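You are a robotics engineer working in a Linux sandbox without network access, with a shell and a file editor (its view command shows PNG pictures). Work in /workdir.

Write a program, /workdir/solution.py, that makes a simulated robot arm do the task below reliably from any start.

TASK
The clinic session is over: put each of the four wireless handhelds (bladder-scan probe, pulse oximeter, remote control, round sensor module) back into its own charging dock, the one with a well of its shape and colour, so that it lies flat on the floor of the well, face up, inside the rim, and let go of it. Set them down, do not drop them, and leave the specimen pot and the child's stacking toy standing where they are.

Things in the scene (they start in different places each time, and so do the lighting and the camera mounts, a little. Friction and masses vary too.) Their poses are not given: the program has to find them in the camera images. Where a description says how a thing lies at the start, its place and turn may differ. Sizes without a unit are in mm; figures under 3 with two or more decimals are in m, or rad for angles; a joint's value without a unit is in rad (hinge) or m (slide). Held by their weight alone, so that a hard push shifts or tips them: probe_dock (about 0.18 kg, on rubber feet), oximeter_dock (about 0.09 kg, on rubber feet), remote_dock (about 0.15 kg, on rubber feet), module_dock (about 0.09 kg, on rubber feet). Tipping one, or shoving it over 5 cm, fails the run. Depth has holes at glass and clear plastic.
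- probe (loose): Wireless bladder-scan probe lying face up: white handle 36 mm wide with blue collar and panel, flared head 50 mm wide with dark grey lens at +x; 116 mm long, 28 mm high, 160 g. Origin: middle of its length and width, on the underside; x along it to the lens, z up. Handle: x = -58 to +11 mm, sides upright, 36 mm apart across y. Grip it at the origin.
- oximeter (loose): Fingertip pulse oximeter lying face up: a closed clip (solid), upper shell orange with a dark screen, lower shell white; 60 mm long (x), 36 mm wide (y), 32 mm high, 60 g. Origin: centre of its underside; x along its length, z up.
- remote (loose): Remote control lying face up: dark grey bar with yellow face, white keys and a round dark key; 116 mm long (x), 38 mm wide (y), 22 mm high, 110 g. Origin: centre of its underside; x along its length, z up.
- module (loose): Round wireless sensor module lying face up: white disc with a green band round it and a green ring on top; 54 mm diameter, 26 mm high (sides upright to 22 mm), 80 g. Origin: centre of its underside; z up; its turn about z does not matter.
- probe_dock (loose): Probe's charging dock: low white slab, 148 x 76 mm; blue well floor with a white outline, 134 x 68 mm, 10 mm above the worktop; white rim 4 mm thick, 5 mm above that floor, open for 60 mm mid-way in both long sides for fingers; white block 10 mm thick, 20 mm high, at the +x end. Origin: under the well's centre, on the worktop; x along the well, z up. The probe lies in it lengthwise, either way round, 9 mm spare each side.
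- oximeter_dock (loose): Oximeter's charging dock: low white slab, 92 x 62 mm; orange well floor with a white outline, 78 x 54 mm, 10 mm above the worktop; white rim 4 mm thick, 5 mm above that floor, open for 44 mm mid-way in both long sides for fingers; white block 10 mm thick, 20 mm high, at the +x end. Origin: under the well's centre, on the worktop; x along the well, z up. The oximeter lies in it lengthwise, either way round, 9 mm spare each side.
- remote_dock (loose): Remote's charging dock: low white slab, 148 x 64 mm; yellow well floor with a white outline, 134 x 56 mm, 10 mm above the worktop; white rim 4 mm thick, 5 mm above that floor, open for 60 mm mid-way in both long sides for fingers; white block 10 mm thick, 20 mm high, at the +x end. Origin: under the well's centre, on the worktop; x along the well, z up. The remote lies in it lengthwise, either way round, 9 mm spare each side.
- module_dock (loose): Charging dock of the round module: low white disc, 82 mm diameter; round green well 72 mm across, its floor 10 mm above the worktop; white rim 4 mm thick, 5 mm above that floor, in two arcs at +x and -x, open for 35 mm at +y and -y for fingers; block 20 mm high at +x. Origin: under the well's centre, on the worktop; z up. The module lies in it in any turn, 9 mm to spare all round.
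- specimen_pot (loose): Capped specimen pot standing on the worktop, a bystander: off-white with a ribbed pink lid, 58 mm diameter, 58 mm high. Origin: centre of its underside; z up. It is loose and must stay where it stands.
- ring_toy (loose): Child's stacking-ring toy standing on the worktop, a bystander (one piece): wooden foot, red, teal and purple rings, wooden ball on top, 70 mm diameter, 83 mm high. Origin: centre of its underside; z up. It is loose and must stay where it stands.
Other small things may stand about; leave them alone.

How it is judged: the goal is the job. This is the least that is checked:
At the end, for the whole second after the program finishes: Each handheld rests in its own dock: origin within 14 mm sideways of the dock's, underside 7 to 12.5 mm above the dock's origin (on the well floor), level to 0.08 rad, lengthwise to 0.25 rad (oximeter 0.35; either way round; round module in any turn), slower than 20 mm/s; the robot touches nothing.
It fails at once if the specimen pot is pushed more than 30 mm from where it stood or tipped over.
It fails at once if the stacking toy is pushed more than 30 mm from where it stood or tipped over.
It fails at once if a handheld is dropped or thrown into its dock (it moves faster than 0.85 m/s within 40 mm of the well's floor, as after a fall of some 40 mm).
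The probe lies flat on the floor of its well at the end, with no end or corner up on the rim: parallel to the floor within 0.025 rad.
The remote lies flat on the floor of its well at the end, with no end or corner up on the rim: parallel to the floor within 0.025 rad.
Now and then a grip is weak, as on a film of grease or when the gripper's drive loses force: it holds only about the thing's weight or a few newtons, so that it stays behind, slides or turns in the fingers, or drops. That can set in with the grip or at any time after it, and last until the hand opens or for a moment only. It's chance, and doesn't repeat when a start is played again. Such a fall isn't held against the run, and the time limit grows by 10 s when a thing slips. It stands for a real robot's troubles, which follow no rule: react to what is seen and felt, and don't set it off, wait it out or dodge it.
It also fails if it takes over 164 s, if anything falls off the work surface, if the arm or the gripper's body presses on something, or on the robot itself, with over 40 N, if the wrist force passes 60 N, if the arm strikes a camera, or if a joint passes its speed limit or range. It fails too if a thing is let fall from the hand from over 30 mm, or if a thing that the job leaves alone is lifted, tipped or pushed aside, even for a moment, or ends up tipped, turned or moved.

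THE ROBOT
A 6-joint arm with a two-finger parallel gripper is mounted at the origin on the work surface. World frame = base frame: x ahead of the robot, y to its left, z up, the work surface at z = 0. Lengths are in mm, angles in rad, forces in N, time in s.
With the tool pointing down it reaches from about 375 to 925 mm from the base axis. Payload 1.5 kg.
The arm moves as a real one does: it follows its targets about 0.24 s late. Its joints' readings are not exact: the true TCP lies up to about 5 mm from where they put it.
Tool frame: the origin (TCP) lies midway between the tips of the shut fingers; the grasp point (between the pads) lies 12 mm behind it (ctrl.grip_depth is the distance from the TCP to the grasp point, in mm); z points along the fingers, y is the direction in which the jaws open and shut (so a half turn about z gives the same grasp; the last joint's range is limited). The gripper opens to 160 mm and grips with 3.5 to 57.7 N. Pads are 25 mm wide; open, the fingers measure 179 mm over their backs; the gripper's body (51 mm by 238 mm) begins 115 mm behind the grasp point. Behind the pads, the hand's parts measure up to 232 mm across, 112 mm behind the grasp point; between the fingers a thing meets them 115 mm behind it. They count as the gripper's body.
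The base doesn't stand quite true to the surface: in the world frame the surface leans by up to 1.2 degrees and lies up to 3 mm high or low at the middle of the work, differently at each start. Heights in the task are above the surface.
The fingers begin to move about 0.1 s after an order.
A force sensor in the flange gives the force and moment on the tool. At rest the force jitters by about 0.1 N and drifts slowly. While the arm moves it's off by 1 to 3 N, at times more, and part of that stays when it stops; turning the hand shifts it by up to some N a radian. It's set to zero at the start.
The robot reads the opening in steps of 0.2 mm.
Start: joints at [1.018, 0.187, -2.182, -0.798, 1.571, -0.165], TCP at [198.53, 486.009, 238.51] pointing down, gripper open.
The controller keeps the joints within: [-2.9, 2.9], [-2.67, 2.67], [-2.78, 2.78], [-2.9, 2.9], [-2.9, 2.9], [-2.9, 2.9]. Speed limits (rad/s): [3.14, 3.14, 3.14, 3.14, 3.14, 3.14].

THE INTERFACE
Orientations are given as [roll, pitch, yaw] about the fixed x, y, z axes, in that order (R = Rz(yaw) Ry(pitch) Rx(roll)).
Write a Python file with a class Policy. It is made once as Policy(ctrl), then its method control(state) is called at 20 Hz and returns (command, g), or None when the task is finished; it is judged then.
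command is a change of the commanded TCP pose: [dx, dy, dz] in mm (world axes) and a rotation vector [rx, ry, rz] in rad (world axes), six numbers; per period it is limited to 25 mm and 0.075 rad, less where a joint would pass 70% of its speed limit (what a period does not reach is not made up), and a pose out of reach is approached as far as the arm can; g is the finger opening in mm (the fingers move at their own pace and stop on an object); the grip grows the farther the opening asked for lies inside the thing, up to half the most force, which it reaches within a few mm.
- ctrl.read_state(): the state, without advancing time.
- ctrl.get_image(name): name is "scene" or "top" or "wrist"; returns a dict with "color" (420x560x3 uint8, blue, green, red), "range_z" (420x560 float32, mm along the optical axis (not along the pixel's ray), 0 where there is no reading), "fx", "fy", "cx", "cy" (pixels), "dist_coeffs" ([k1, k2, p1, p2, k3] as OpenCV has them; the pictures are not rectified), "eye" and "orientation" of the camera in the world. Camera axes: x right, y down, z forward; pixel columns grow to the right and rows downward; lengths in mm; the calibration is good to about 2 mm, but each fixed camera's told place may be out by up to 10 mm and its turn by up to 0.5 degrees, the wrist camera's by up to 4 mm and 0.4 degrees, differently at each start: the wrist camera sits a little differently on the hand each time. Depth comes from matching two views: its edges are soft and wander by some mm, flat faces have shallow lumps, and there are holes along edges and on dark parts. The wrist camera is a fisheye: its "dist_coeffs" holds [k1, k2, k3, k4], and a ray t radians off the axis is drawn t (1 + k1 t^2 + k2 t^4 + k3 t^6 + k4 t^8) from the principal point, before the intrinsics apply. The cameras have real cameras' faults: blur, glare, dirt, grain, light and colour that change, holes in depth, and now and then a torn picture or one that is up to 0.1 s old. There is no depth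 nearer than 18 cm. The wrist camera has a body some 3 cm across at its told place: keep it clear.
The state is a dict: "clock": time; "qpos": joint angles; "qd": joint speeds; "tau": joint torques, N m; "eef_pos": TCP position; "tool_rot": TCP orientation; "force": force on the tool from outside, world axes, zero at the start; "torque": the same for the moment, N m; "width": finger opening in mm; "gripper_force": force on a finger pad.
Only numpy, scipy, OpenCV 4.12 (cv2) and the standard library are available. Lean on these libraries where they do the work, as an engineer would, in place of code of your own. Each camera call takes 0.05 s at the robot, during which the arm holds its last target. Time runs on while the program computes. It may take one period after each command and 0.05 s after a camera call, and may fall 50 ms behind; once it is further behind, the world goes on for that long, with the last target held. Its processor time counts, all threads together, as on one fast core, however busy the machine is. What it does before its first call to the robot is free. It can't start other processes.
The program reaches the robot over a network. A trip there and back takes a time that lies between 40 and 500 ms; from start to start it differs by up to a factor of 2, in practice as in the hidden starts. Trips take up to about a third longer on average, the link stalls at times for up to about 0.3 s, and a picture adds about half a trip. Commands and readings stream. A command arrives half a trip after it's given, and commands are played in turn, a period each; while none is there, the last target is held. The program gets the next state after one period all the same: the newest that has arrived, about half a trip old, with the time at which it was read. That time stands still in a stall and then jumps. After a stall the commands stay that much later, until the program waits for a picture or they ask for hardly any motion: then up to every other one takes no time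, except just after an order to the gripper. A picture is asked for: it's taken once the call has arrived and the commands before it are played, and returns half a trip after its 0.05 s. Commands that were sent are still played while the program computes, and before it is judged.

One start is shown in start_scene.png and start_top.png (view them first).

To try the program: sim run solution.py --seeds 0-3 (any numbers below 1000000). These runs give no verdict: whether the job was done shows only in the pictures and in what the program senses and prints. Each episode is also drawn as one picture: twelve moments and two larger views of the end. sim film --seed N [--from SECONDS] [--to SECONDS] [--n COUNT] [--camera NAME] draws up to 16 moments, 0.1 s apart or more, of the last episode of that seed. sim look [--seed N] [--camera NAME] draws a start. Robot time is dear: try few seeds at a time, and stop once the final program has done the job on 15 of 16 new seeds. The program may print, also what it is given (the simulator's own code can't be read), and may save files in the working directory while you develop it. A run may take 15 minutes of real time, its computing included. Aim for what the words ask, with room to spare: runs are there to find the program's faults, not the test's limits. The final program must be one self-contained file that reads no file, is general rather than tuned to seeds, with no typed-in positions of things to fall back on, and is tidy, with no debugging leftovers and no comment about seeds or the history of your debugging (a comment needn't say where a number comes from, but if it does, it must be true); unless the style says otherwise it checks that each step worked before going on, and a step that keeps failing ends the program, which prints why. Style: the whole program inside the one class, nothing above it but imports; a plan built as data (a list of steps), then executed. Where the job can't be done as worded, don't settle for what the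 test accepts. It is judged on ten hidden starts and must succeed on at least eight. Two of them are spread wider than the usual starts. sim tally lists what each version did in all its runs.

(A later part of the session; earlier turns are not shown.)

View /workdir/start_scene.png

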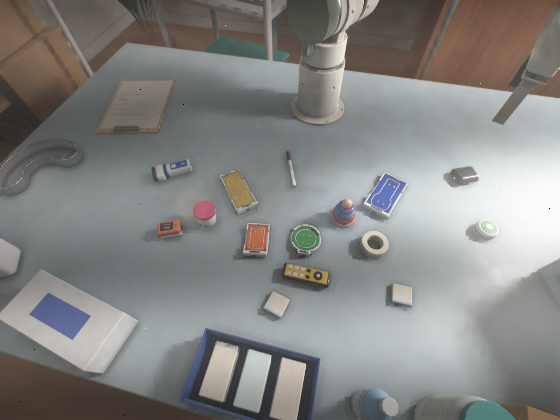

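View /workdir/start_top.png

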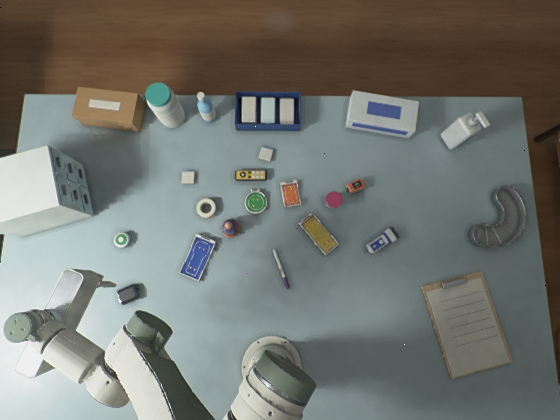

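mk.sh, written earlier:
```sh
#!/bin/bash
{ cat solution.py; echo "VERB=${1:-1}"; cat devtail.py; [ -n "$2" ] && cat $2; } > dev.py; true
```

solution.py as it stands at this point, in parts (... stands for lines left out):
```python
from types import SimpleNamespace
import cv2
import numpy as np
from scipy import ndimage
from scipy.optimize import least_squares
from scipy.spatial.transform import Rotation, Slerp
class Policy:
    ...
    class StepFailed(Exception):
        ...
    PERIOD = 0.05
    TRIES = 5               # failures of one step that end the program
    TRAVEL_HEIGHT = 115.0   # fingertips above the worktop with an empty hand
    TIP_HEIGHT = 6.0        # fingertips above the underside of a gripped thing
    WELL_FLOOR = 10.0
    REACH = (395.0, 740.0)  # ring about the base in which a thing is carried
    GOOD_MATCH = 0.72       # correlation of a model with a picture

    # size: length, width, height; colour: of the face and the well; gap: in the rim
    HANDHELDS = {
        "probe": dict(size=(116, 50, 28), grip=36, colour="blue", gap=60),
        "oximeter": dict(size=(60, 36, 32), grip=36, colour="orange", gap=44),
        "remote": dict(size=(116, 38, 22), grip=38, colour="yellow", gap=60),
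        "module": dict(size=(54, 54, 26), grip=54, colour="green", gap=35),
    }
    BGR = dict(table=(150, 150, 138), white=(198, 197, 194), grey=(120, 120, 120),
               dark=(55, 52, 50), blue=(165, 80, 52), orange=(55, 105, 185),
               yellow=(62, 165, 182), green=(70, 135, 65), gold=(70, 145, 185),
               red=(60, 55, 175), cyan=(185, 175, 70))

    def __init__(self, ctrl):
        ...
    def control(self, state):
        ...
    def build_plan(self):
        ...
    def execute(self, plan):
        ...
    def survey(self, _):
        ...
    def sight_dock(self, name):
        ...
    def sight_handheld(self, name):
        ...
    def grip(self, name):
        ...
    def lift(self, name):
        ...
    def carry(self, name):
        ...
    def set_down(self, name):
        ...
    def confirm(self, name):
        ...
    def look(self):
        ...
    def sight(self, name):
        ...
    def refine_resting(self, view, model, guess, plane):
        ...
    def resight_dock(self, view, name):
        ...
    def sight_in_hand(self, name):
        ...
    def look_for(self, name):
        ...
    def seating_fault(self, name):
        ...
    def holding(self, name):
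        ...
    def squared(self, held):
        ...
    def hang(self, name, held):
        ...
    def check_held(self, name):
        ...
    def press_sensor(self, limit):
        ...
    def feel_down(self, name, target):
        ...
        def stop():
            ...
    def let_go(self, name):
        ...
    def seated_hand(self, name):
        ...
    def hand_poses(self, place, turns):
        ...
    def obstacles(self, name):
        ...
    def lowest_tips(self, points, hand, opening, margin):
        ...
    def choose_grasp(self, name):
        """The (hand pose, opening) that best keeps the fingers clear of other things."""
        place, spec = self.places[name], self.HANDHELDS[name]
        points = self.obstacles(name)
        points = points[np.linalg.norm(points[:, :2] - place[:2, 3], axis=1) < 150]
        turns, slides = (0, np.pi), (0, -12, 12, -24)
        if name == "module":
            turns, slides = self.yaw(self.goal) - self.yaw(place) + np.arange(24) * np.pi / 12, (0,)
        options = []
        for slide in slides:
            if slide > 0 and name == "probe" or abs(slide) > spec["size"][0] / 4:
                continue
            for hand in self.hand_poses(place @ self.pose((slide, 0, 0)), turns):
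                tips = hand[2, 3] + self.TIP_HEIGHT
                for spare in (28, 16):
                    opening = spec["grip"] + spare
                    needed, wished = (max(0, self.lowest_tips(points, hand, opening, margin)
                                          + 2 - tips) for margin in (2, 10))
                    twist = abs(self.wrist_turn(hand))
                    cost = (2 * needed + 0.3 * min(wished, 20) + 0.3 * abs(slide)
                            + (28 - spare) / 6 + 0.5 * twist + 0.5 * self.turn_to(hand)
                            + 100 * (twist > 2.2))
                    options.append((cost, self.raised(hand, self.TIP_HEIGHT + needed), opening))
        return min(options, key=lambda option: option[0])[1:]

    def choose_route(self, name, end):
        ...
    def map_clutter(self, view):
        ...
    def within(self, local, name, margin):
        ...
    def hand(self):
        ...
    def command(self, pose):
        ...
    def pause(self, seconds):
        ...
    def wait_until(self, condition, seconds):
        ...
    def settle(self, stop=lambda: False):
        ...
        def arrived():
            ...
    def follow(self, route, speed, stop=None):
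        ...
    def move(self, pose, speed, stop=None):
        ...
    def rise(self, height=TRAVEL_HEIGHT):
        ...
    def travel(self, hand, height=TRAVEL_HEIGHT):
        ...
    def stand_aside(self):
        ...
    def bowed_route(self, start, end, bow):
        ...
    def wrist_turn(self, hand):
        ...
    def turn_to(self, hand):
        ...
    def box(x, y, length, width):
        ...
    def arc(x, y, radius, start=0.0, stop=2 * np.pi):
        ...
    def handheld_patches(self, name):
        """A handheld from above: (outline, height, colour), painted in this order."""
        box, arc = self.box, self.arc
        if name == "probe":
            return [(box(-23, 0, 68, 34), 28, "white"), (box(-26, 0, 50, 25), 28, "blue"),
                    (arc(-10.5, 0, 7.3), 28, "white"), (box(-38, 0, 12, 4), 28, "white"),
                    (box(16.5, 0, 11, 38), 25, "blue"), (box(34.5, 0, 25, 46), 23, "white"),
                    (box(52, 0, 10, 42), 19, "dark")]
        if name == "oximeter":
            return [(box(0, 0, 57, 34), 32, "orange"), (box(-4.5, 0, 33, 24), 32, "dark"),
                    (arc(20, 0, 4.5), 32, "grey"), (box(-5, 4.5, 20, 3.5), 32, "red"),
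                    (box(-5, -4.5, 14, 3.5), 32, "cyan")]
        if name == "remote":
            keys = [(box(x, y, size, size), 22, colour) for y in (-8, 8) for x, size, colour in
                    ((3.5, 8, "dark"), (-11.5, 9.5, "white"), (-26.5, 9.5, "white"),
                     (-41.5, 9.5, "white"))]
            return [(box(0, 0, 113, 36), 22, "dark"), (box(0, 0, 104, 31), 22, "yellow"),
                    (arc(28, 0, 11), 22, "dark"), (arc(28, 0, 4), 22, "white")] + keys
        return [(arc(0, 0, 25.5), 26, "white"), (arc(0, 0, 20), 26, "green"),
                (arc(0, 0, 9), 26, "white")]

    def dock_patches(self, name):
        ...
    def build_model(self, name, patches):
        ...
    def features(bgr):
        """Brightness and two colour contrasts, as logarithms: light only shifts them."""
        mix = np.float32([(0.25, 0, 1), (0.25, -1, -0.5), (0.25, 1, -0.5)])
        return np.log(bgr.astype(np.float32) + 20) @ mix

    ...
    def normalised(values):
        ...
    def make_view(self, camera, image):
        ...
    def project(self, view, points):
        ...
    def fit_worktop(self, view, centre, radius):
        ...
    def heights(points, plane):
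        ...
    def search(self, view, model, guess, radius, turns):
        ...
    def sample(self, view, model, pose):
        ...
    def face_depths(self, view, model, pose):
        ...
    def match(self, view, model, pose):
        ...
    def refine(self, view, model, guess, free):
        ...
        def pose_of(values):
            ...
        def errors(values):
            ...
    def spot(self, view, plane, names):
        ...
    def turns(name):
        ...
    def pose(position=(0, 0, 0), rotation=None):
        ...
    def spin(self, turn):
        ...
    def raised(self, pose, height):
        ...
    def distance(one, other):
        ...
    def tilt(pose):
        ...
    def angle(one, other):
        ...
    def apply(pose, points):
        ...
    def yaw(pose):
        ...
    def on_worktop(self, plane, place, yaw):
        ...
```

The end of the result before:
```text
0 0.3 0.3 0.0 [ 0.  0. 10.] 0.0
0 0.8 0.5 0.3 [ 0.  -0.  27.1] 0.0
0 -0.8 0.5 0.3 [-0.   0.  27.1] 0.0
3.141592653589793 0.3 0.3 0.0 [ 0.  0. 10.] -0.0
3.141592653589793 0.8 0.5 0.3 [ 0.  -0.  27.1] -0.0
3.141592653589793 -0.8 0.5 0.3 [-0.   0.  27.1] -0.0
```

```bash
cd /workdir; ./mk.sh 1; time sim run dev.py --seeds 1-4
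```

```text
seed 1: ran (21.68 s, 2.17 s of it while the program computed)
  peaks (forces smoothed over 0.04 s; joint_speed as a share of its limit): {'wrist_N': 10.94, 'joint_speed': 0.44}
  printed:
      4.2 sight probe_dock 0.89 [443.72 129.44   0.09  -0.01   0.01  -0.39]
      6.6 sight probe 0.94 [ 420.07 -348.84    1.45    0.      0.02    0.18]
      10.8 hand probe True [ 0.15 -3.12  6.8   3.14  0.   -0.01] dz 0.0 (0.87, array([ 1.31, -0.02])) 35.909000000000006 29.1
      14.4 hand probe True [ 0.21 -2.75  6.8   3.14  0.   -0.  ] dz -0.0 (0.85, array([ 1.13, -0.  ])) 35.909000000000006 29.1
      20.1 sight probe 0.93 [445.45 129.56  11.    -0.01   0.01  -0.38]
    Traceback (most recent call last):
      File "/workdir/dev.py", line 938, in control
        try: r=super().control(st)
               ~~~~~~~~~~~~~~~^^^^
      File "/workdir/dev.py", line 65, in control
        command = next(self.commands, None)
      File "/workdir/dev.py", line 90, in execute
        yield from action(name)
      File "/workdir/dev.py", line 933, in g
        yield from f(name)
      File "/workdir/dev.py", line 220, in confirm
        self.resight_dock(view, name)
        ~~~~~~~~~~~~~~~~~^^^^^^^^^^^^
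      File "/workdir/dev.py", line 296, in resight_dock
        score, fitted = self.refine(view, part, pose, "xy" if name == "module" else "xyZ")
                        ~~~~~~~~~~~^^^^^^^^^^^^^^^^^^^^^^^^^^^^^^^^^^^^^^^^^^^^^^^^^^^^^^^
      File "/workdir/dev.py", line 947, in refine
        r=super().refine(v,m,g,f); s.last=r[0]
      File "/workdir/dev.py", line 816, in refine
        sensed = self.face_depths(view, model, guess)
      File "/workdir/dev.py", line 803, in face_depths
        pixels = self.project(view, self.apply(pose, model.points[model.flat]))
      File "/workdir/dev.py", line 748, in project
        return pixels.reshape(points.shape[:-1] + (2,))
               ^^^^^^^^^^^^^^
    AttributeError: 'NoneType' object has no attribute 'reshape'
    
    /workdir/d/r_93010.pkl
seed 2: ran (23.63 s, 3.82 s of it while the program computed)
  peaks (forces smoothed over 0.04 s; joint_speed as a share of its limit): {'wrist_N': 9.57, 'joint_speed': 0.39}
  printed:
      5.8 sight probe_dock 0.94 [475.49 428.33   6.76   0.01   0.    -0.52]
      8.0 sight probe 0.92 [364.04 241.18   2.74  -0.01  -0.     2.54]
      12.6 hand probe True [-1.1   0.16  6.91  3.14  0.    3.14] dz -0.0 (0.29, array([-8.57,  0.04])) 40.48800000000001 28.8
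      15.6 hand probe True [-1.22  0.49  6.91  3.14  0.    3.13] dz -0.0 (0.22, array([-7.45, -0.01])) 40.48800000000001 28.8
      22.0 sight probe 0.91 [477.08 428.15  16.83  -0.01  -0.     2.62]
    Traceback (most recent call last):
      File "/workdir/dev.py", line 938, in control
        try: r=super().control(st)
               ~~~~~~~~~~~~~~~^^^^
      File "/workdir/dev.py", line 65, in control
        command = next(self.commands, None)
      File "/workdir/dev.py", line 90, in execute
        yield from action(name)
      File "/workdir/dev.py", line 933, in g
        yield from f(name)
      File "/workdir/dev.py", line 220, in confirm
        self.resight_dock(view, name)
        ~~~~~~~~~~~~~~~~~^^^^^^^^^^^^
      File "/workdir/dev.py", line 296, in resight_dock
        score, fitted = self.refine(view, part, pose, "xy" if name == "module" else "xyZ")
                        ~~~~~~~~~~~^^^^^^^^^^^^^^^^^^^^^^^^^^^^^^^^^^^^^^^^^^^^^^^^^^^^^^^
      File "/workdir/dev.py", line 947, in refine
        r=super().refine(v,m,g,f); s.last=r[0]
      File "/workdir/dev.py", line 816, in refine
        sensed = self.face_depths(view, model, guess)
      File "/workdir/dev.py", line 803, in face_depths
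        pixels = self.project(view, self.apply(pose, model.points[model.flat]))
      File "/workdir/dev.py", line 748, in project
        return pixels.reshape(points.shape[:-1] + (2,))
               ^^^^^^^^^^^^^^
    AttributeError: 'NoneType' object has no attribute 'reshape'
    
    /workdir/d/r_82400.pkl
seed 3: ran (20.95 s, 2.9 s of it while the program computed)
  peaks (forces smoothed over 0.04 s; joint_speed as a share of its limit): {'wrist_N': 9.94, 'joint_speed': 0.43}
  printed:
      5.4 sight probe_dock 0.9 [ 449.18 -194.96   -1.81    0.01   -0.02   -0.34]
      7.0 sight probe 0.91 [546.79 -93.14   1.02   0.02  -0.01  -0.61]
      11.3 hand probe True [-0.11 -0.37  6.93 -3.14  0.    0.01] dz -0.0 (0.83, array([ 0.66, -0.04])) 40.247 28.8
      13.5 hand probe True [ 4.43 -0.37 11.2   3.14  0.15  0.01] dz 4.3 (0.86, array([-4.27, -0.15])) 39.283 28.8
      19.4 sight probe 0.91 [ 450.39 -195.49    9.87    0.01   -0.02   -0.34]
    Traceback (most recent call last):
      File "/workdir/dev.py", line 938, in control
        try: r=super().control(st)
               ~~~~~~~~~~~~~~~^^^^
      File "/workdir/dev.py", line 65, in control
        command = next(self.commands, None)
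      File "/workdir/dev.py", line 90, in execute
        yield from action(name)
      File "/workdir/dev.py", line 933, in g
        yield from f(name)
      File "/workdir/dev.py", line 220, in confirm
        self.resight_dock(view, name)
        ~~~~~~~~~~~~~~~~~^^^^^^^^^^^^
      File "/workdir/dev.py", line 296, in resight_dock
        score, fitted = self.refine(view, part, pose, "xy" if name == "module" else "xyZ")
                        ~~~~~~~~~~~^^^^^^^^^^^^^^^^^^^^^^^^^^^^^^^^^^^^^^^^^^^^^^^^^^^^^^^
      File "/workdir/dev.py", line 947, in refine
        r=super().refine(v,m,g,f); s.last=r[0]
      File "/workdir/dev.py", line 816, in refine
        sensed = self.face_depths(view, model, guess)
      File "/workdir/dev.py", line 803, in face_depths
        pixels = self.project(view, self.apply(pose, model.points[model.flat]))
      File "/workdir/dev.py", line 748, in project
        return pixels.reshape(points.shape[:-1] + (2,))
               ^^^^^^^^^^^^^^
    AttributeError: 'NoneType' object has no attribute 'reshape'
    
    /workdir/d/r_74144.pkl
seed 4: ran (43.91 s, 4.63 s of it while the program computed)
  peaks (forces smoothed over 0.04 s; joint_speed as a share of its limit): {'wrist_N': 9.99, 'joint_speed': 0.41}
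  printed:
      6.6 sight probe_dock 0.91 [ 550.44 -340.94    3.3    -0.      0.01    0.16]
      8.8 sight probe 0.92 [468.17   3.5    2.39  -0.     0.01   0.03]
      13.1 hand probe True [ 0.96 -0.46  6.93  3.14  0.   -0.  ] dz -0.0 (0.82, array([-0.13, -0.04])) 40.247 28.8
      16.3 hand probe True [ 0.88 -0.58  6.93 -3.14  0.    0.  ] dz 0.0 (0.88, array([-0.5 , -0.03])) 40.247 28.8
      22.7 sight probe 0.91 [ 550.4  -341.73   14.52   -0.      0.01    0.17]
      22.7 seat probe [-0.33 -0.81 11.22  0.    0.    0.01] (np.True_, np.float64(0.0)) None
      25.7 sight oximeter_dock 0.89 [410.3  357.45   2.24  -0.01   0.01  -0.6 ]
      28.1 sight oximeter 0.94 [586.37 -93.12   1.86  -0.01  -0.01  -1.74]
      32.3 hand oximeter True [ 0.34  0.    7.77  3.14  0.   -0.01] dz -0.0 (0.87, array([0.02, 0.01])) 35.909000000000006 28.9
      36.0 hand oximeter True [ 0.64 -0.23  7.77  3.14  0.   -0.01] dz -0.0 (0.52, array([ 2.37, -0.  ])) 35.909000000000006 28.8
      42.3 sight oximeter 0.9 [410.83 358.76  12.72  -0.01   0.01  -0.61]
    Traceback (most recent call last):
      File "/workdir/dev.py", line 938, in control
        try: r=super().control(st)
               ~~~~~~~~~~~~~~~^^^^
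      File "/workdir/dev.py", line 65, in control
        command = next(self.commands, None)
      File "/workdir/dev.py", line 90, in execute
        yield from action(name)
      File "/workdir/dev.py", line 933, in g
        yield from f(name)
      File "/workdir/dev.py", line 220, in confirm
        self.resight_dock(view, name)
        ~~~~~~~~~~~~~~~~~^^^^^^^^^^^^
      File "/workdir/dev.py", line 296, in resight_dock
        score, fitted = self.refine(view, part, pose, "xy" if name == "module" else "xyZ")
                        ~~~~~~~~~~~^^^^^^^^^^^^^^^^^^^^^^^^^^^^^^^^^^^^^^^^^^^^^^^^^^^^^^^
      File "/workdir/dev.py", line 947, in refine
        r=super().refine(v,m,g,f); s.last=r[0]
      File "/workdir/dev.py", line 816, in refine
        sensed = self.face_depths(view, model, guess)
      File "/workdir/dev.py", line 803, in face_depths
        pixels = self.project(view, self.apply(pose, model.points[model.flat]))
      File "/workdir/dev.py", line 748, in project
        return pixels.reshape(points.shape[:-1] + (2,))
               ^^^^^^^^^^^^^^
    AttributeError: 'NoneType' object has no attribute 'reshape'
    
    /workdir/d/r_88803.pkl
seed 1 drawn, picture: /workdir/pics/film_9_1.png
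seed 2 drawn, picture: /workdir/pics/film_9_2.png
seed 3 drawn, picture: /workdir/pics/film_9_3.png
seed 4 drawn, picture: /workdir/pics/film_9_4.png
4 run

real	1m10.738s
user	0m0.049s
sys	0m0.004s
```

```bash
cd /workdir; python3 - <<'E'
exec(open('ed.py').read())
rep("self.apply(pose, model.points[model.flat]))\n        cols","self.apply(pose, model.points))[model.flat]\n        cols")
rep('''        turns, slides = (0, np.pi), (0, -12, 12, -24)
        if name == "module":
            turns, slides = self.yaw(self.goal) - self.yaw(place) + np.arange(24) * np.pi / 12, (0,)
''','''        turns = (0, np.pi)
        if name == "module":
            turns = self.yaw(self.goal) - self.yaw(place) + np.arange(24) * np.pi / 12
''')
rep('''        for slide in slides:
            if slide > 0 and name == "probe" or abs(slide) > spec["size"][0] / 4:
                continue
''','''        for slide in spec["holds"]:
''')
rep('''    # size: length, width, height; colour: of the face and the well; gap: in the rim
''','''    # size: length, width, height; grip: width between the pads; holds: places along it
    # to grip (the probe's keep the pads off its collar); gap: in the rim of its dock
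''')
rep('grip=36, colour="blue"','grip=36, holds=(-5, -15, -25), colour="blue"')
rep('grip=36, colour="orange"','grip=36, holds=(0, -12, 12), colour="orange"')
rep('grip=38, colour="yellow"','grip=38, holds=(0, -20, 20), colour="yellow"')
rep('grip=54, colour="green"','grip=54, holds=(0,), colour="green"')
save()
E
cat > t4.py <<'E'
import pickle,glob,numpy as np,cv2,solution
from solution import *
np.set_printoptions(precision=2,suppress=True,linewidth=200)
D=[]
for f in sorted(glob.glob('d/r_*.pkl')):
    imgs=pickle.load(open(f,'rb'))[0]
    D+=[(c,im,st) for c,n,im,st in imgs if c.split()[0] in('lift','set_down') and st['width']>30]
for wl,off in((.25,20),(.15,20),(.15,8),(.1,10)):
    Policy.features=staticmethod(lambda b:np.log(b.astype('f4')+off)@np.float32([(wl,0,1),(wl,-1,-.5),(wl,1,-.5)]))
    P=Policy(None);S=[]
    for c,im,st in D:
        n=c.split()[1];P.state=st;v=P.make_view('wrist',im);m=P.models[n]
        g=P.hand()@P.pose((0,0,7),Rotation.from_euler('x',np.pi))
        s,T=P.search(v,m,g,10,[0,np.pi]);s,T=P.refine(v,m,T,'xyZ');s2,T2=P.refine(v,m,T,'xyZzY')
        ch=np.linalg.inv(T)@T2
        S.append((s,s2,ch[2,3],P.tilt(ch)))
    S=np.array(S);print(wl,off);print(S.T)
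print([c.split()[1][0] for c,_,_ in D])
E
python3 t4.py
```

```text
0.25 20
[[ 0.83  0.74  0.79  0.79  0.81  0.87  0.87  0.78  0.88  0.85  0.91  0.87  0.85  0.84  0.84  0.85  0.85  0.84  0.85  0.89  0.85  0.79  0.82]
 [ 0.83  0.86  0.79  0.79  0.82  0.88  0.87  0.78  0.87  0.85  0.91  0.87  0.85  0.84  0.84  0.85  0.85  0.85  0.85  0.89  0.85  0.82  0.83]
 [ 0.74 -3.96 -0.27 -0.48 -0.07 -0.26 -0.83 -0.64  1.4   1.34  0.78  1.37  0.24  0.07  0.31  0.12  0.35  0.28  0.41  1.03  1.75 -3.3  -3.26]
 [ 0.04  0.15  0.01  0.02  0.04  0.03  0.01  0.    0.02  0.    0.01  0.03  0.03  0.03  0.04  0.03  0.03  0.04  0.04  0.02  0.02  0.05  0.01]]
0.15 20
[[ 0.89  0.8   0.85  0.85  0.89  0.92  0.9   0.86  0.93  0.9   0.94  0.92  0.88  0.89  0.89  0.9   0.9   0.89  0.9   0.91  0.88  0.84  0.86]
 [ 0.89  0.91  0.85  0.86  0.9   0.93  0.9   0.87  0.92  0.9   0.94  0.92  0.89  0.89  0.89  0.9   0.9   0.9   0.9   0.91  0.89  0.86  0.87]
 [ 0.82 -3.89 -0.18 -0.51 -0.13 -0.12 -0.79 -0.58  1.69  1.68  1.01  1.43  0.25  0.08  0.32  0.12  0.39  0.28  0.49  0.95  1.68 -3.3  -3.27]
 [ 0.04  0.14  0.01  0.02  0.03  0.02  0.01  0.    0.02  0.02  0.02  0.03  0.03  0.03  0.03  0.03  0.03  0.04  0.04  0.02  0.02  0.03  0.  ]]
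0.15 8
[[ 0.89  0.8   0.85  0.86  0.89  0.92  0.89  0.85  0.92  0.9   0.94  0.92  0.88  0.88  0.88  0.89  0.89  0.89  0.89  0.91  0.88  0.85  0.86]
 [ 0.9   0.92  0.85  0.86  0.9   0.93  0.89  0.85  0.92  0.9   0.94  0.92  0.89  0.89  0.88  0.9   0.9   0.9   0.9   0.91  0.88  0.87  0.87]
 [ 0.82 -3.87 -0.16 -0.52 -0.18 -0.18 -0.78 -0.63  1.74  1.74  1.1   1.43  0.29  0.1   0.34  0.16  0.4   0.3   0.51  0.94  1.69 -3.31 -3.26]
 [ 0.04  0.14  0.01  0.02  0.03  0.02  0.01  0.    0.02  0.02  0.02  0.03  0.03  0.03  0.03  0.03  0.02  0.04  0.04  0.02  0.02  0.03  0.  ]]
0.1 10
[[ 0.93  0.83  0.89  0.9   0.93  0.95  0.91  0.89  0.95  0.92  0.95  0.95  0.9   0.91  0.9   0.92  0.92  0.91  0.92  0.92  0.9   0.89  0.89]
 [ 0.93  0.94  0.89  0.9   0.94  0.95  0.91  0.89  0.95  0.92  0.95  0.95  0.9   0.91  0.91  0.92  0.92  0.92  0.92  0.93  0.91  0.9   0.9 ]
 [ 0.93 -3.78 -0.15 -0.55 -0.03 -0.03 -0.76 -0.59  1.9   1.85  1.17  1.48  0.3   0.1   0.34  0.15  0.41  0.3   0.5   0.92  1.66 -3.28 -3.25]
 [ 0.04  0.14  0.01  0.02  0.03  0.02  0.02  0.    0.02  0.02  0.02  0.03  0.03  0.03  0.02  0.02  0.02  0.04  0.04  0.02  0.02  0.02  0.  ]]
['p', 'p', 'p', 'p', 'p', 'p', 'o', 'o', 'p', 'p', 'p', 'p', 'o', 'o', 'o', 'o', 'o', 'o', 'o', 'r', 'r', 'm', 'm']
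```

```bash
cd /workdir; python3 - <<'E'
exec(open('ed.py').read())
rep("[(0.25, 0, 1), (0.25, -1, -0.5), (0.25, 1, -0.5)]","[(0.15, 0, 1), (0.15, -1, -0.5), (0.15, 1, -0.5)]")
rep("arc(0, 0, 20), 26","arc(0, 0, 19.6), 26")
save()
E
./mk.sh 0; time sim run dev.py --seeds 1-4
```

```text
seed 1: ran (92.22 s, 3.82 s of it while the program computed)
  peaks (forces smoothed over 0.04 s; joint_speed as a share of its limit): {'wrist_N': 10.99, 'joint_speed': 0.5}
  printed:
      20.1 seat probe [ 1.39  0.68 10.98 -0.   -0.    0.01] (np.True_, np.float64(-0.7)) None
    35.0 s: lift oximeter: the grip is weak or it slid in the fingers
      50.3 seat oximeter [ 0.27 -1.14 11.21 -0.   -0.    3.14] (np.True_, np.float64(-1.0)) None
      69.1 seat remote [ 1.79  0.34 11.68  0.   -0.    3.14] (np.True_, np.float64(-0.5)) None
      90.7 seat module [-2.07  0.44 11.54  0.   -0.   -2.46] (np.True_, np.float64(0.1)) None
    All four handhelds lie in their docks.
    /workdir/d/r_93010.pkl
seed 2: ran (80.93 s, 3.82 s of it while the program computed)
  peaks (forces smoothed over 0.04 s; joint_speed as a share of its limit): {'wrist_N': 13.18, 'joint_speed': 0.54}
  printed:
      20.6 seat probe [ 0.54  1.04 10.42  0.   -0.    3.13] (np.True_, np.float64(0.1)) None
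      40.7 seat oximeter [ 0.79 -1.14 10.68  0.    0.   -0.  ] (np.True_, np.float64(-1.2)) None
      59.1 seat remote [ 1.63 -0.98 11.13 -0.   -0.    0.  ] (np.True_, np.float64(-0.4)) None
      79.4 seat module [-0.83  1.82 11.27 -0.   -0.    2.48] (np.True_, np.float64(-0.7)) None
    All four handhelds lie in their docks.
    /workdir/d/r_82400.pkl
seed 3: ran (79.44 s, 3.81 s of it while the program computed)
  peaks (forces smoothed over 0.04 s; joint_speed as a share of its limit): {'wrist_N': 12.38, 'joint_speed': 0.43}
  printed:
      19.0 seat probe [ 1.19 -0.39 11.34 -0.   -0.   -0.01] (np.True_, np.float64(-0.8)) None
      37.8 seat oximeter [ 1.16 -0.62 11.08  0.   -0.   -0.01] (np.True_, np.float64(-1.3)) None
      57.5 seat remote [-0.29  1.13 11.36  0.   -0.    0.  ] (np.True_, np.float64(-0.3)) None
      77.9 seat module [-0.63 -1.43 11.41 -0.    0.   -2.51] (np.True_, np.float64(0.1)) None
    All four handhelds lie in their docks.
    /workdir/d/r_74144.pkl
seed 4: ran (76.12 s, 4.0 s of it while the program computed)
  peaks (forces smoothed over 0.04 s; joint_speed as a share of its limit): {'wrist_N': 13.39, 'joint_speed': 0.67}
  printed:
      21.4 seat probe [-0.14 -0.83 10.68 -0.    0.    0.01] (np.True_, np.float64(0.1)) None
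      41.1 seat oximeter [-0.06  1.63 10.69  0.    0.   -0.01] (np.True_, np.float64(-0.6)) None
      58.0 seat remote [ 0.89 -0.31 11.15  0.   -0.   -0.01] (np.True_, np.float64(-0.5)) None
      74.6 seat module [-1.84  0.06 11.1   0.    0.    2.89] (np.True_, np.float64(-0.6)) None
    All four handhelds lie in their docks.
    /workdir/d/r_88803.pkl
seed 1 drawn, picture: /workdir/pics/film_13_1.png
seed 2 drawn, picture: /workdir/pics/film_13_2.png
seed 3 drawn, picture: /workdir/pics/film_13_3.png
seed 4 drawn, picture: /workdir/pics/film_13_4.png
4 run

real	2m34.246s
user	0m0.046s
sys	0m0.005s
```

View /workdir/pics/film_13_4.png

```bash
cd /workdir; python3 - <<'E'
import pickle,numpy as np,glob
np.set_printoptions(precision=2,suppress=True,linewidth=200)
for f in ['93010','82400','74144','88803']:
    imgs,log,ev,places,cl=pickle.load(open(f'd/r_{f}.pkl','rb'))
    i=np.argmax([abs(l[0]['qd']).max() for l in log]);print(log[i][3],log[i][0]['qd'],log[i][0]['eef_pos'],abs(np.array([l[0]['qpos'] for l in log])).max(0))
    for n in('probe','oximeter','remote','module'):
        z=[l[1][2,3] for l in log if l[3]=='carry '+n];print(n,len(z),np.round(z[::5]))
E
cat > inj.py <<'E'
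_Q=Policy
class Policy(_Q):
    def __init__(s,c):
        super().__init__(c); s.done=set(); s.t=0; s.trig=None
    def choose_route(s,n,e):
        r=super().choose_route(n,e)
        if n not in s.done and len(s.done)<3 and (n!='remote'):
            s.done.add(n); rng=np.random.default_rng(); pts=s.obstacles(n)
            near=np.array([np.linalg.norm(pts[:,:2]-h[:2,3],axis=1).min() for h in r]); w=(near<25)*1.+.1; w[:5]=0
            s.trig=r[rng.choice(len(r),p=w/w.sum())][:3,3].copy(); s.n=n
        return r
    def control(s,st):
        r=super().control(st)
        if r is None: return r
        if s.trig is not None and np.linalg.norm(s.goal[:2,3]-s.trig[:2])<20:
            print('  INJECT %.1f'%st['clock'],s.n,s.trig); s.trig=None; s.t=7
        if s.t>0:
            s.t-=1
            if s.t<5: return r[0],s.HANDHELDS[s.n]['grip']+4.
        return r
E
./mk.sh 0 inj.py; time sim run dev.py --seeds 5-8
```

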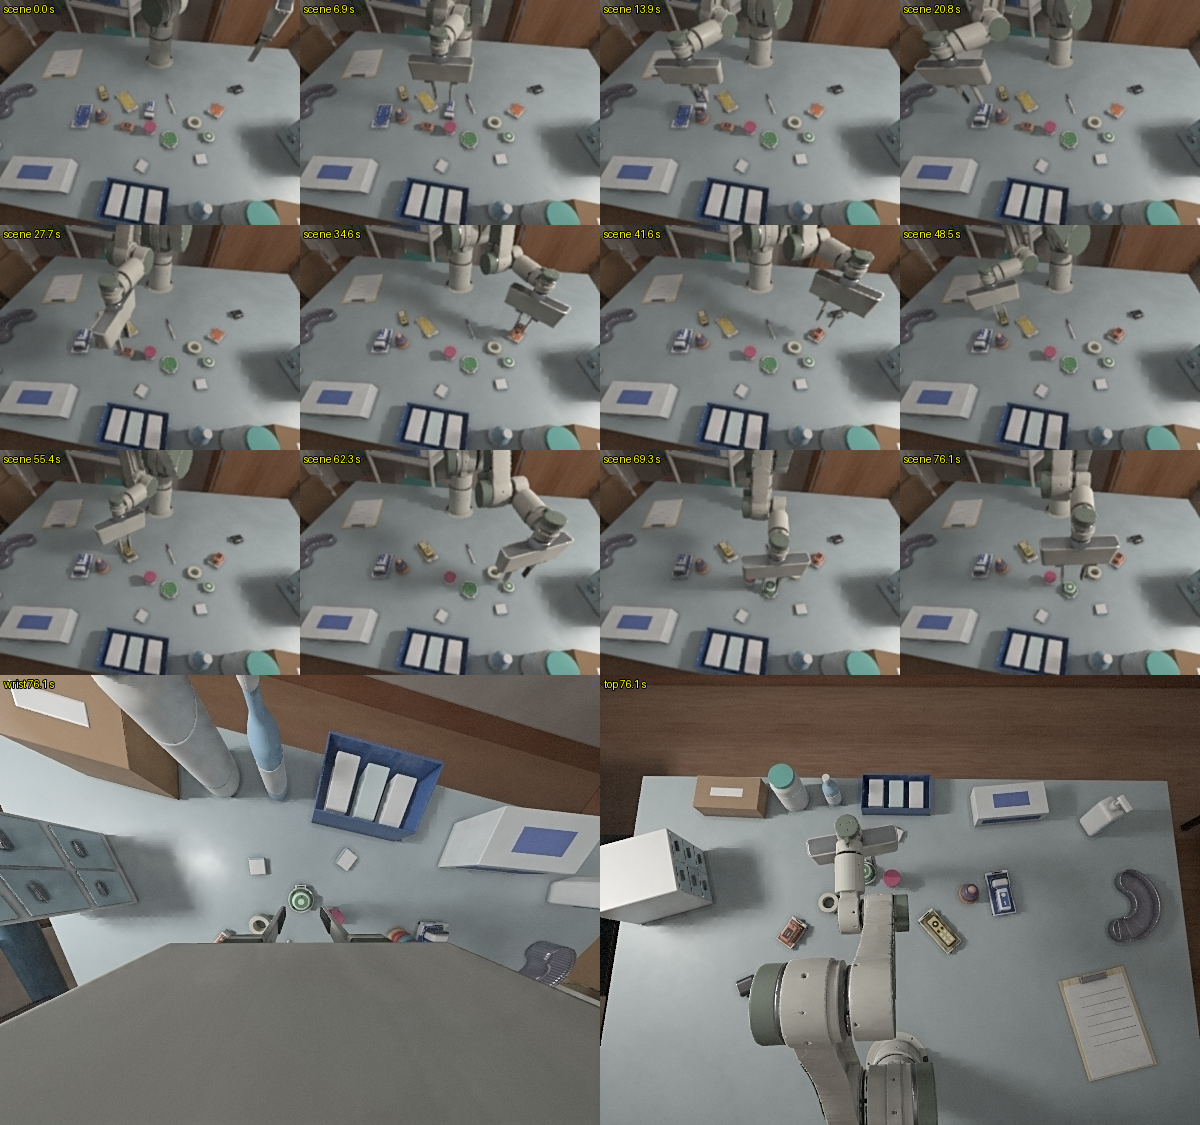

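```text
sight_dock oximeter [-0.42  0.05  0.15  0.09 -0.01 -1.58] [490.08  15.35 114.6 ] [1.02 0.94 2.71 1.92 1.58 2.03]
probe 52 [38. 61. 68. 68. 40. 39. 46. 46. 45. 48. 48.]
oximeter 46 [34. 48. 78. 83. 93. 94. 94. 92. 69. 60.]
remote 56 [36. 56. 59. 58. 46. 47. 44. 34. 40. 44. 45. 45.]
module 73 [39. 64. 67. 67. 62. 68. 68. 44. 44. 44. 37. 37. 43. 51. 51.]
sight_dock oximeter [-0.91 -0.15 -0.44 -0.29 -0.   -1.69] [517.74 -25.02 118.17] [1.02 0.94 2.71 1.98 1.58 1.35]
probe 36 [39. 40. 40. 40. 42. 74. 58. 56.]
oximeter 49 [41. 46. 46. 40. 39. 38. 43. 43. 43. 48.]
remote 41 [32. 53. 53. 46. 70. 70. 70. 50. 50.]
module 36 [36. 59. 62. 62. 36. 41. 45. 45.]
sight_handheld probe [0.67 0.21 0.49 0.31 0.01 1.35] [ 486.73 -159.79  121.11] [1.02 0.97 2.73 2.06 1.59 1.95]
probe 23 [37. 38. 49. 49. 49.]
oximeter 55 [41. 43. 42. 60. 62. 40. 59. 67. 67. 46. 44.]
remote 65 [37. 58. 60. 62. 62. 62. 54. 57. 67. 67. 66. 50. 46.]
module 43 [35. 58. 61. 61. 35. 35. 37. 50. 50.]
sight_dock remote [-0.95 -0.09 -0.27 -0.19 -0.01 -2.11] [475.72   2.23 118.8 ] [1.02 0.91 2.71 1.92 1.58 1.49]
probe 42 [ 39.  65.  68.  68.  81. 114. 115. 109.  92.]
oximeter 53 [39. 41. 41. 68. 69. 69. 47. 41. 42. 52. 52.]
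remote 27 [41. 62. 64. 64. 61. 51.]
module 29 [37. 61. 64. 64. 47. 51.]
seed 5: stopped at 116.00 s: the program stopped with an error, or used up its computing time (116.0 s, 4.58 s of it while the program computed)
  peaks (forces smoothed over 0.04 s; joint_speed as a share of its limit): {'wrist_N': 12.92, 'joint_speed': 0.4}
  printed:
    Traceback (most recent call last):
      File "/workdir/dev.py", line 977, in control
        r=super().control(st)
      File "/workdir/dev.py", line 943, in control
        print(f); pickle.dump((s.imgs,s.log,s.ev,s.places,s.clutter),open(f,'wb'))
                  ~~~~~~~~~~~^^^^^^^^^^^^^^^^^^^^^^^^^^^^^^^^^^^^^^^^^^^^^^^^^^^^^
    OSError: [Errno 27] File too large
      INJECT 13.2 probe [411.13 -74.1   39.48]
      22.3 seat probe [ 0.37  0.34 11.49 -0.    0.    0.  ] (np.True_, np.float64(0.0)) None
      INJECT 33.8 oximeter [ 564.58 -337.58   42.08]
      35.0 hand oximeter False [-0.42  0.95  7.19  3.14 -0.    0.01] dz 0.0 None 24.1 0.0
    35.0 s: set_down oximeter: it slipped out of the fingers
      54.3 seat oximeter [-0.29 -1.16 10.85 -0.   -0.   -0.02] (np.True_, np.float64(-4.9)) None
      74.0 seat remote [ 0.97 -0.15 11.35  0.   -0.    0.  ] (np.True_, np.float64(-0.6)) None
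      INJECT 87.7 module [362.89 155.99  63.91]
    88.5 s: carry module: it slipped out of the fingers
    93.3 s: sight_handheld module: no camera sees the module lying face up
    98.8 s: sight_handheld module: no camera sees the module lying face up
    104.4 s: sight_handheld module: no camera sees the module lying face up
    109.9 s: sight_handheld module: no camera sees the module lying face up
    115.5 s: sight_handheld module: no camera sees the module lying face up
    Giving up: that step has failed 5 times.
    /workdir/d/r_84454.pkl
seed 6: ran (115.47 s, 7.28 s of it while the program computed)
  peaks (forces smoothed over 0.04 s; joint_speed as a share of its limit): {'wrist_N': 11.41, 'joint_speed': 0.58}
  printed:
      INJECT 16.1 probe [700.44 -95.    50.12]
    17.0 s: carry probe: it slipped out of the fingers
      35.9 seat probe [ 1.75  1.08 11.1   0.    0.    0.02] (np.True_, np.float64(-0.6)) None
      INJECT 46.2 oximeter [ 395.88 -330.79   55.77]
      47.5 hand oximeter False [0.94 1.26 6.73 3.14 0.   3.14] dz 0.0 None 24.1 0.0
    47.5 s: set_down oximeter: it slipped out of the fingers
      64.0 seat oximeter [-2.12 -0.84 10.66 -0.   -0.   -3.14] (np.True_, np.float64(3.2)) None
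      66.3 sight remote_dock 0.77 [453.7   29.26   7.8   -0.01  -0.01  -2.57]
      83.3 seat remote [-1.01  0.38 11.36 -0.    0.   -0.  ] (np.True_, np.float64(-0.6)) None
      INJECT 96.2 module [488.88 314.16  57.2 ]
      97.4 hand module False [1.44 1.28 6.93 3.14 0.   0.  ] dz 0.0 None 41.934 0.0
    97.4 s: set_down module: it slipped out of the fingers
      113.8 seat module [ 2.15  0.14 11.28 -0.   -0.    0.35] (np.True_, np.float64(1.5)) None
    All four handhelds lie in their docks.
    /workdir/d/r_27451.pkl
seed 7: stopped at 133.00 s: the program stopped with an error, or used up its computing time (133.0 s, 5.97 s of it while the program computed)
  peaks (forces smoothed over 0.04 s; joint_speed as a share of its limit): {'wrist_N': 14.31, 'joint_speed': 0.61}
  printed:
    Traceback (most recent call last):
      File "/workdir/dev.py", line 977, in control
        r=super().control(st)
      File "/workdir/dev.py", line 943, in control
        print(f); pickle.dump((s.imgs,s.log,s.ev,s.places,s.clutter),open(f,'wb'))
                  ~~~~~~~~~~~^^^^^^^^^^^^^^^^^^^^^^^^^^^^^^^^^^^^^^^^^^^^^^^^^^^^^
    OSError: [Errno 27] File too large
      INJECT 14.2 probe [ 647.58 -172.79   51.93]
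      15.7 hand probe False [-4.7  -0.69  7.06  3.14  0.    3.13] dz 0.0 None 24.1 0.0
    15.7 s: set_down probe: it slipped out of the fingers
      32.4 seat probe [-0.4  -6.67 10.06  0.    0.    3.13] (np.True_, np.float64(5.1)) it lies 7 mm off the middle of the well
    32.4 s: confirm probe: it lies 7 mm off the middle of the well
      47.8 seat probe [ 0.17 -1.54  9.61  0.    0.   -3.14] (np.True_, np.float64(-1.3)) None
      INJECT 58.9 oximeter [ 516.07 -359.53   48.17]
      60.3 hand oximeter False [-0.13 -0.99  7.11 -3.14 -0.   -0.01] dz 0.0 None 24.1 0.0
    60.3 s: set_down oximeter: it slipped out of the fingers
      78.6 seat oximeter [ 1.14 -0.12 10.86 -0.    0.   -0.02] (np.True_, np.float64(-0.3)) None
      98.9 seat remote [ 0.65 -1.25 11.35 -0.   -0.    3.14] (np.True_, np.float64(-0.9)) None
      INJECT 108.4 module [396.6  264.31  52.1 ]
      109.8 hand module False [-0.02 -0.66  7.12  3.14 -0.    0.  ] dz 0.0 None 41.934 0.0
    109.8 s: set_down module: it slipped out of the fingers
      130.2 seat module [-1.09 -0.75 11.41  0.    0.   -2.75] (np.True_, np.float64(-0.3)) None
      132.9 seat probe [ 0.66 -1.75  9.81  0.    0.    3.14] (np.True_, np.float64(-0.3)) None
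    All four handhelds lie in their docks.
    /workdir/d/r_56006.pkl
seed 8: stopped at 132.40 s: the program stopped with an error, or used up its computing time (132.4 s, 5.71 s of it while the program computed)
  peaks (forces smoothed over 0.04 s; joint_speed as a share of its limit): {'wrist_N': 15.72, 'joint_speed': 0.43}
  printed:
    Traceback (most recent call last):
      File "/workdir/dev.py", line 977, in control
        r=super().control(st)
      File "/workdir/dev.py", line 943, in control
        print(f); pickle.dump((s.imgs,s.log,s.ev,s.places,s.clutter),open(f,'wb'))
                  ~~~~~~~~~~~^^^^^^^^^^^^^^^^^^^^^^^^^^^^^^^^^^^^^^^^^^^^^^^^^^^^^
    OSError: [Errno 27] File too large
      INJECT 14.0 probe [377.79 202.8   45.87]
      15.3 hand probe False [ 3.56 -1.59  6.77 -3.14  0.    0.  ] dz 0.0 None 24.1 0.0
    15.3 s: set_down probe: it slipped out of the fingers
      31.7 seat probe [ 0.11  0.65 11.31  0.   -0.    0.01] (np.True_, np.float64(1.2)) None
      INJECT 42.4 oximeter [438.33 -21.35  51.03]
      43.7 hand oximeter False [-0.45 -1.05  7.06  3.14 -0.   -3.14] dz 0.0 None 24.1 0.0
    43.7 s: set_down oximeter: it slipped out of the fingers
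      60.7 seat oximeter [-0.15  0.28 10.74 -0.   -0.   -0.01] (np.True_, np.float64(0.4)) None
      79.4 seat remote [ 1.62 -0.5  11.06  0.   -0.   -3.14] (np.True_, np.float64(-0.0)) None
      INJECT 88.0 module [636.51 219.91  49.64]
      89.1 hand module False [-0.34 -1.03  6.78  3.14  0.    0.  ] dz 0.0 None 41.934 0.0
    89.1 s: set_down module: it slipped out of the fingers
      98.9 hand module False [ 0.19 -0.06  7.12  3.14 -0.01  0.  ] dz 0.0 (0.35, array([ 1.79, -0.12])) 54.466 28.3
    103.9 s: lift module: the grip is weak or it slid in the fingers
      111.4 hand module False [ 0.04 -0.06  7.02  3.14  0.    0.  ] dz 0.0 (0.33, array([ 1.74, -0.06])) 54.466 28.3
    116.4 s: lift module: the grip is weak or it slid in the fingers
      126.4 hand module False [ 0.44 -3.68  6.63  3.14 -0.05  0.  ] dz 0.0 (0.35, array([ 1.72, -0.07])) 54.466 28.2
      132.3 seat module [-1.27  2.76 11.36  0.    0.   -2.71] (np.True_, np.float64(4.6)) None
    All four handhelds lie in their docks.
    /workdir/d/r_14732.pkl
seed 5 drawn, picture: /workdir/pics/film_17_5.png
seed 6 drawn, picture: /workdir/pics/film_17_6.png
seed 7 drawn, picture: /workdir/pics/film_17_7.png
seed 8 drawn, picture: /workdir/pics/film_17_8.png
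4 run

real	4m32.218s
user	0m0.034s
sys	0m0.017s
```

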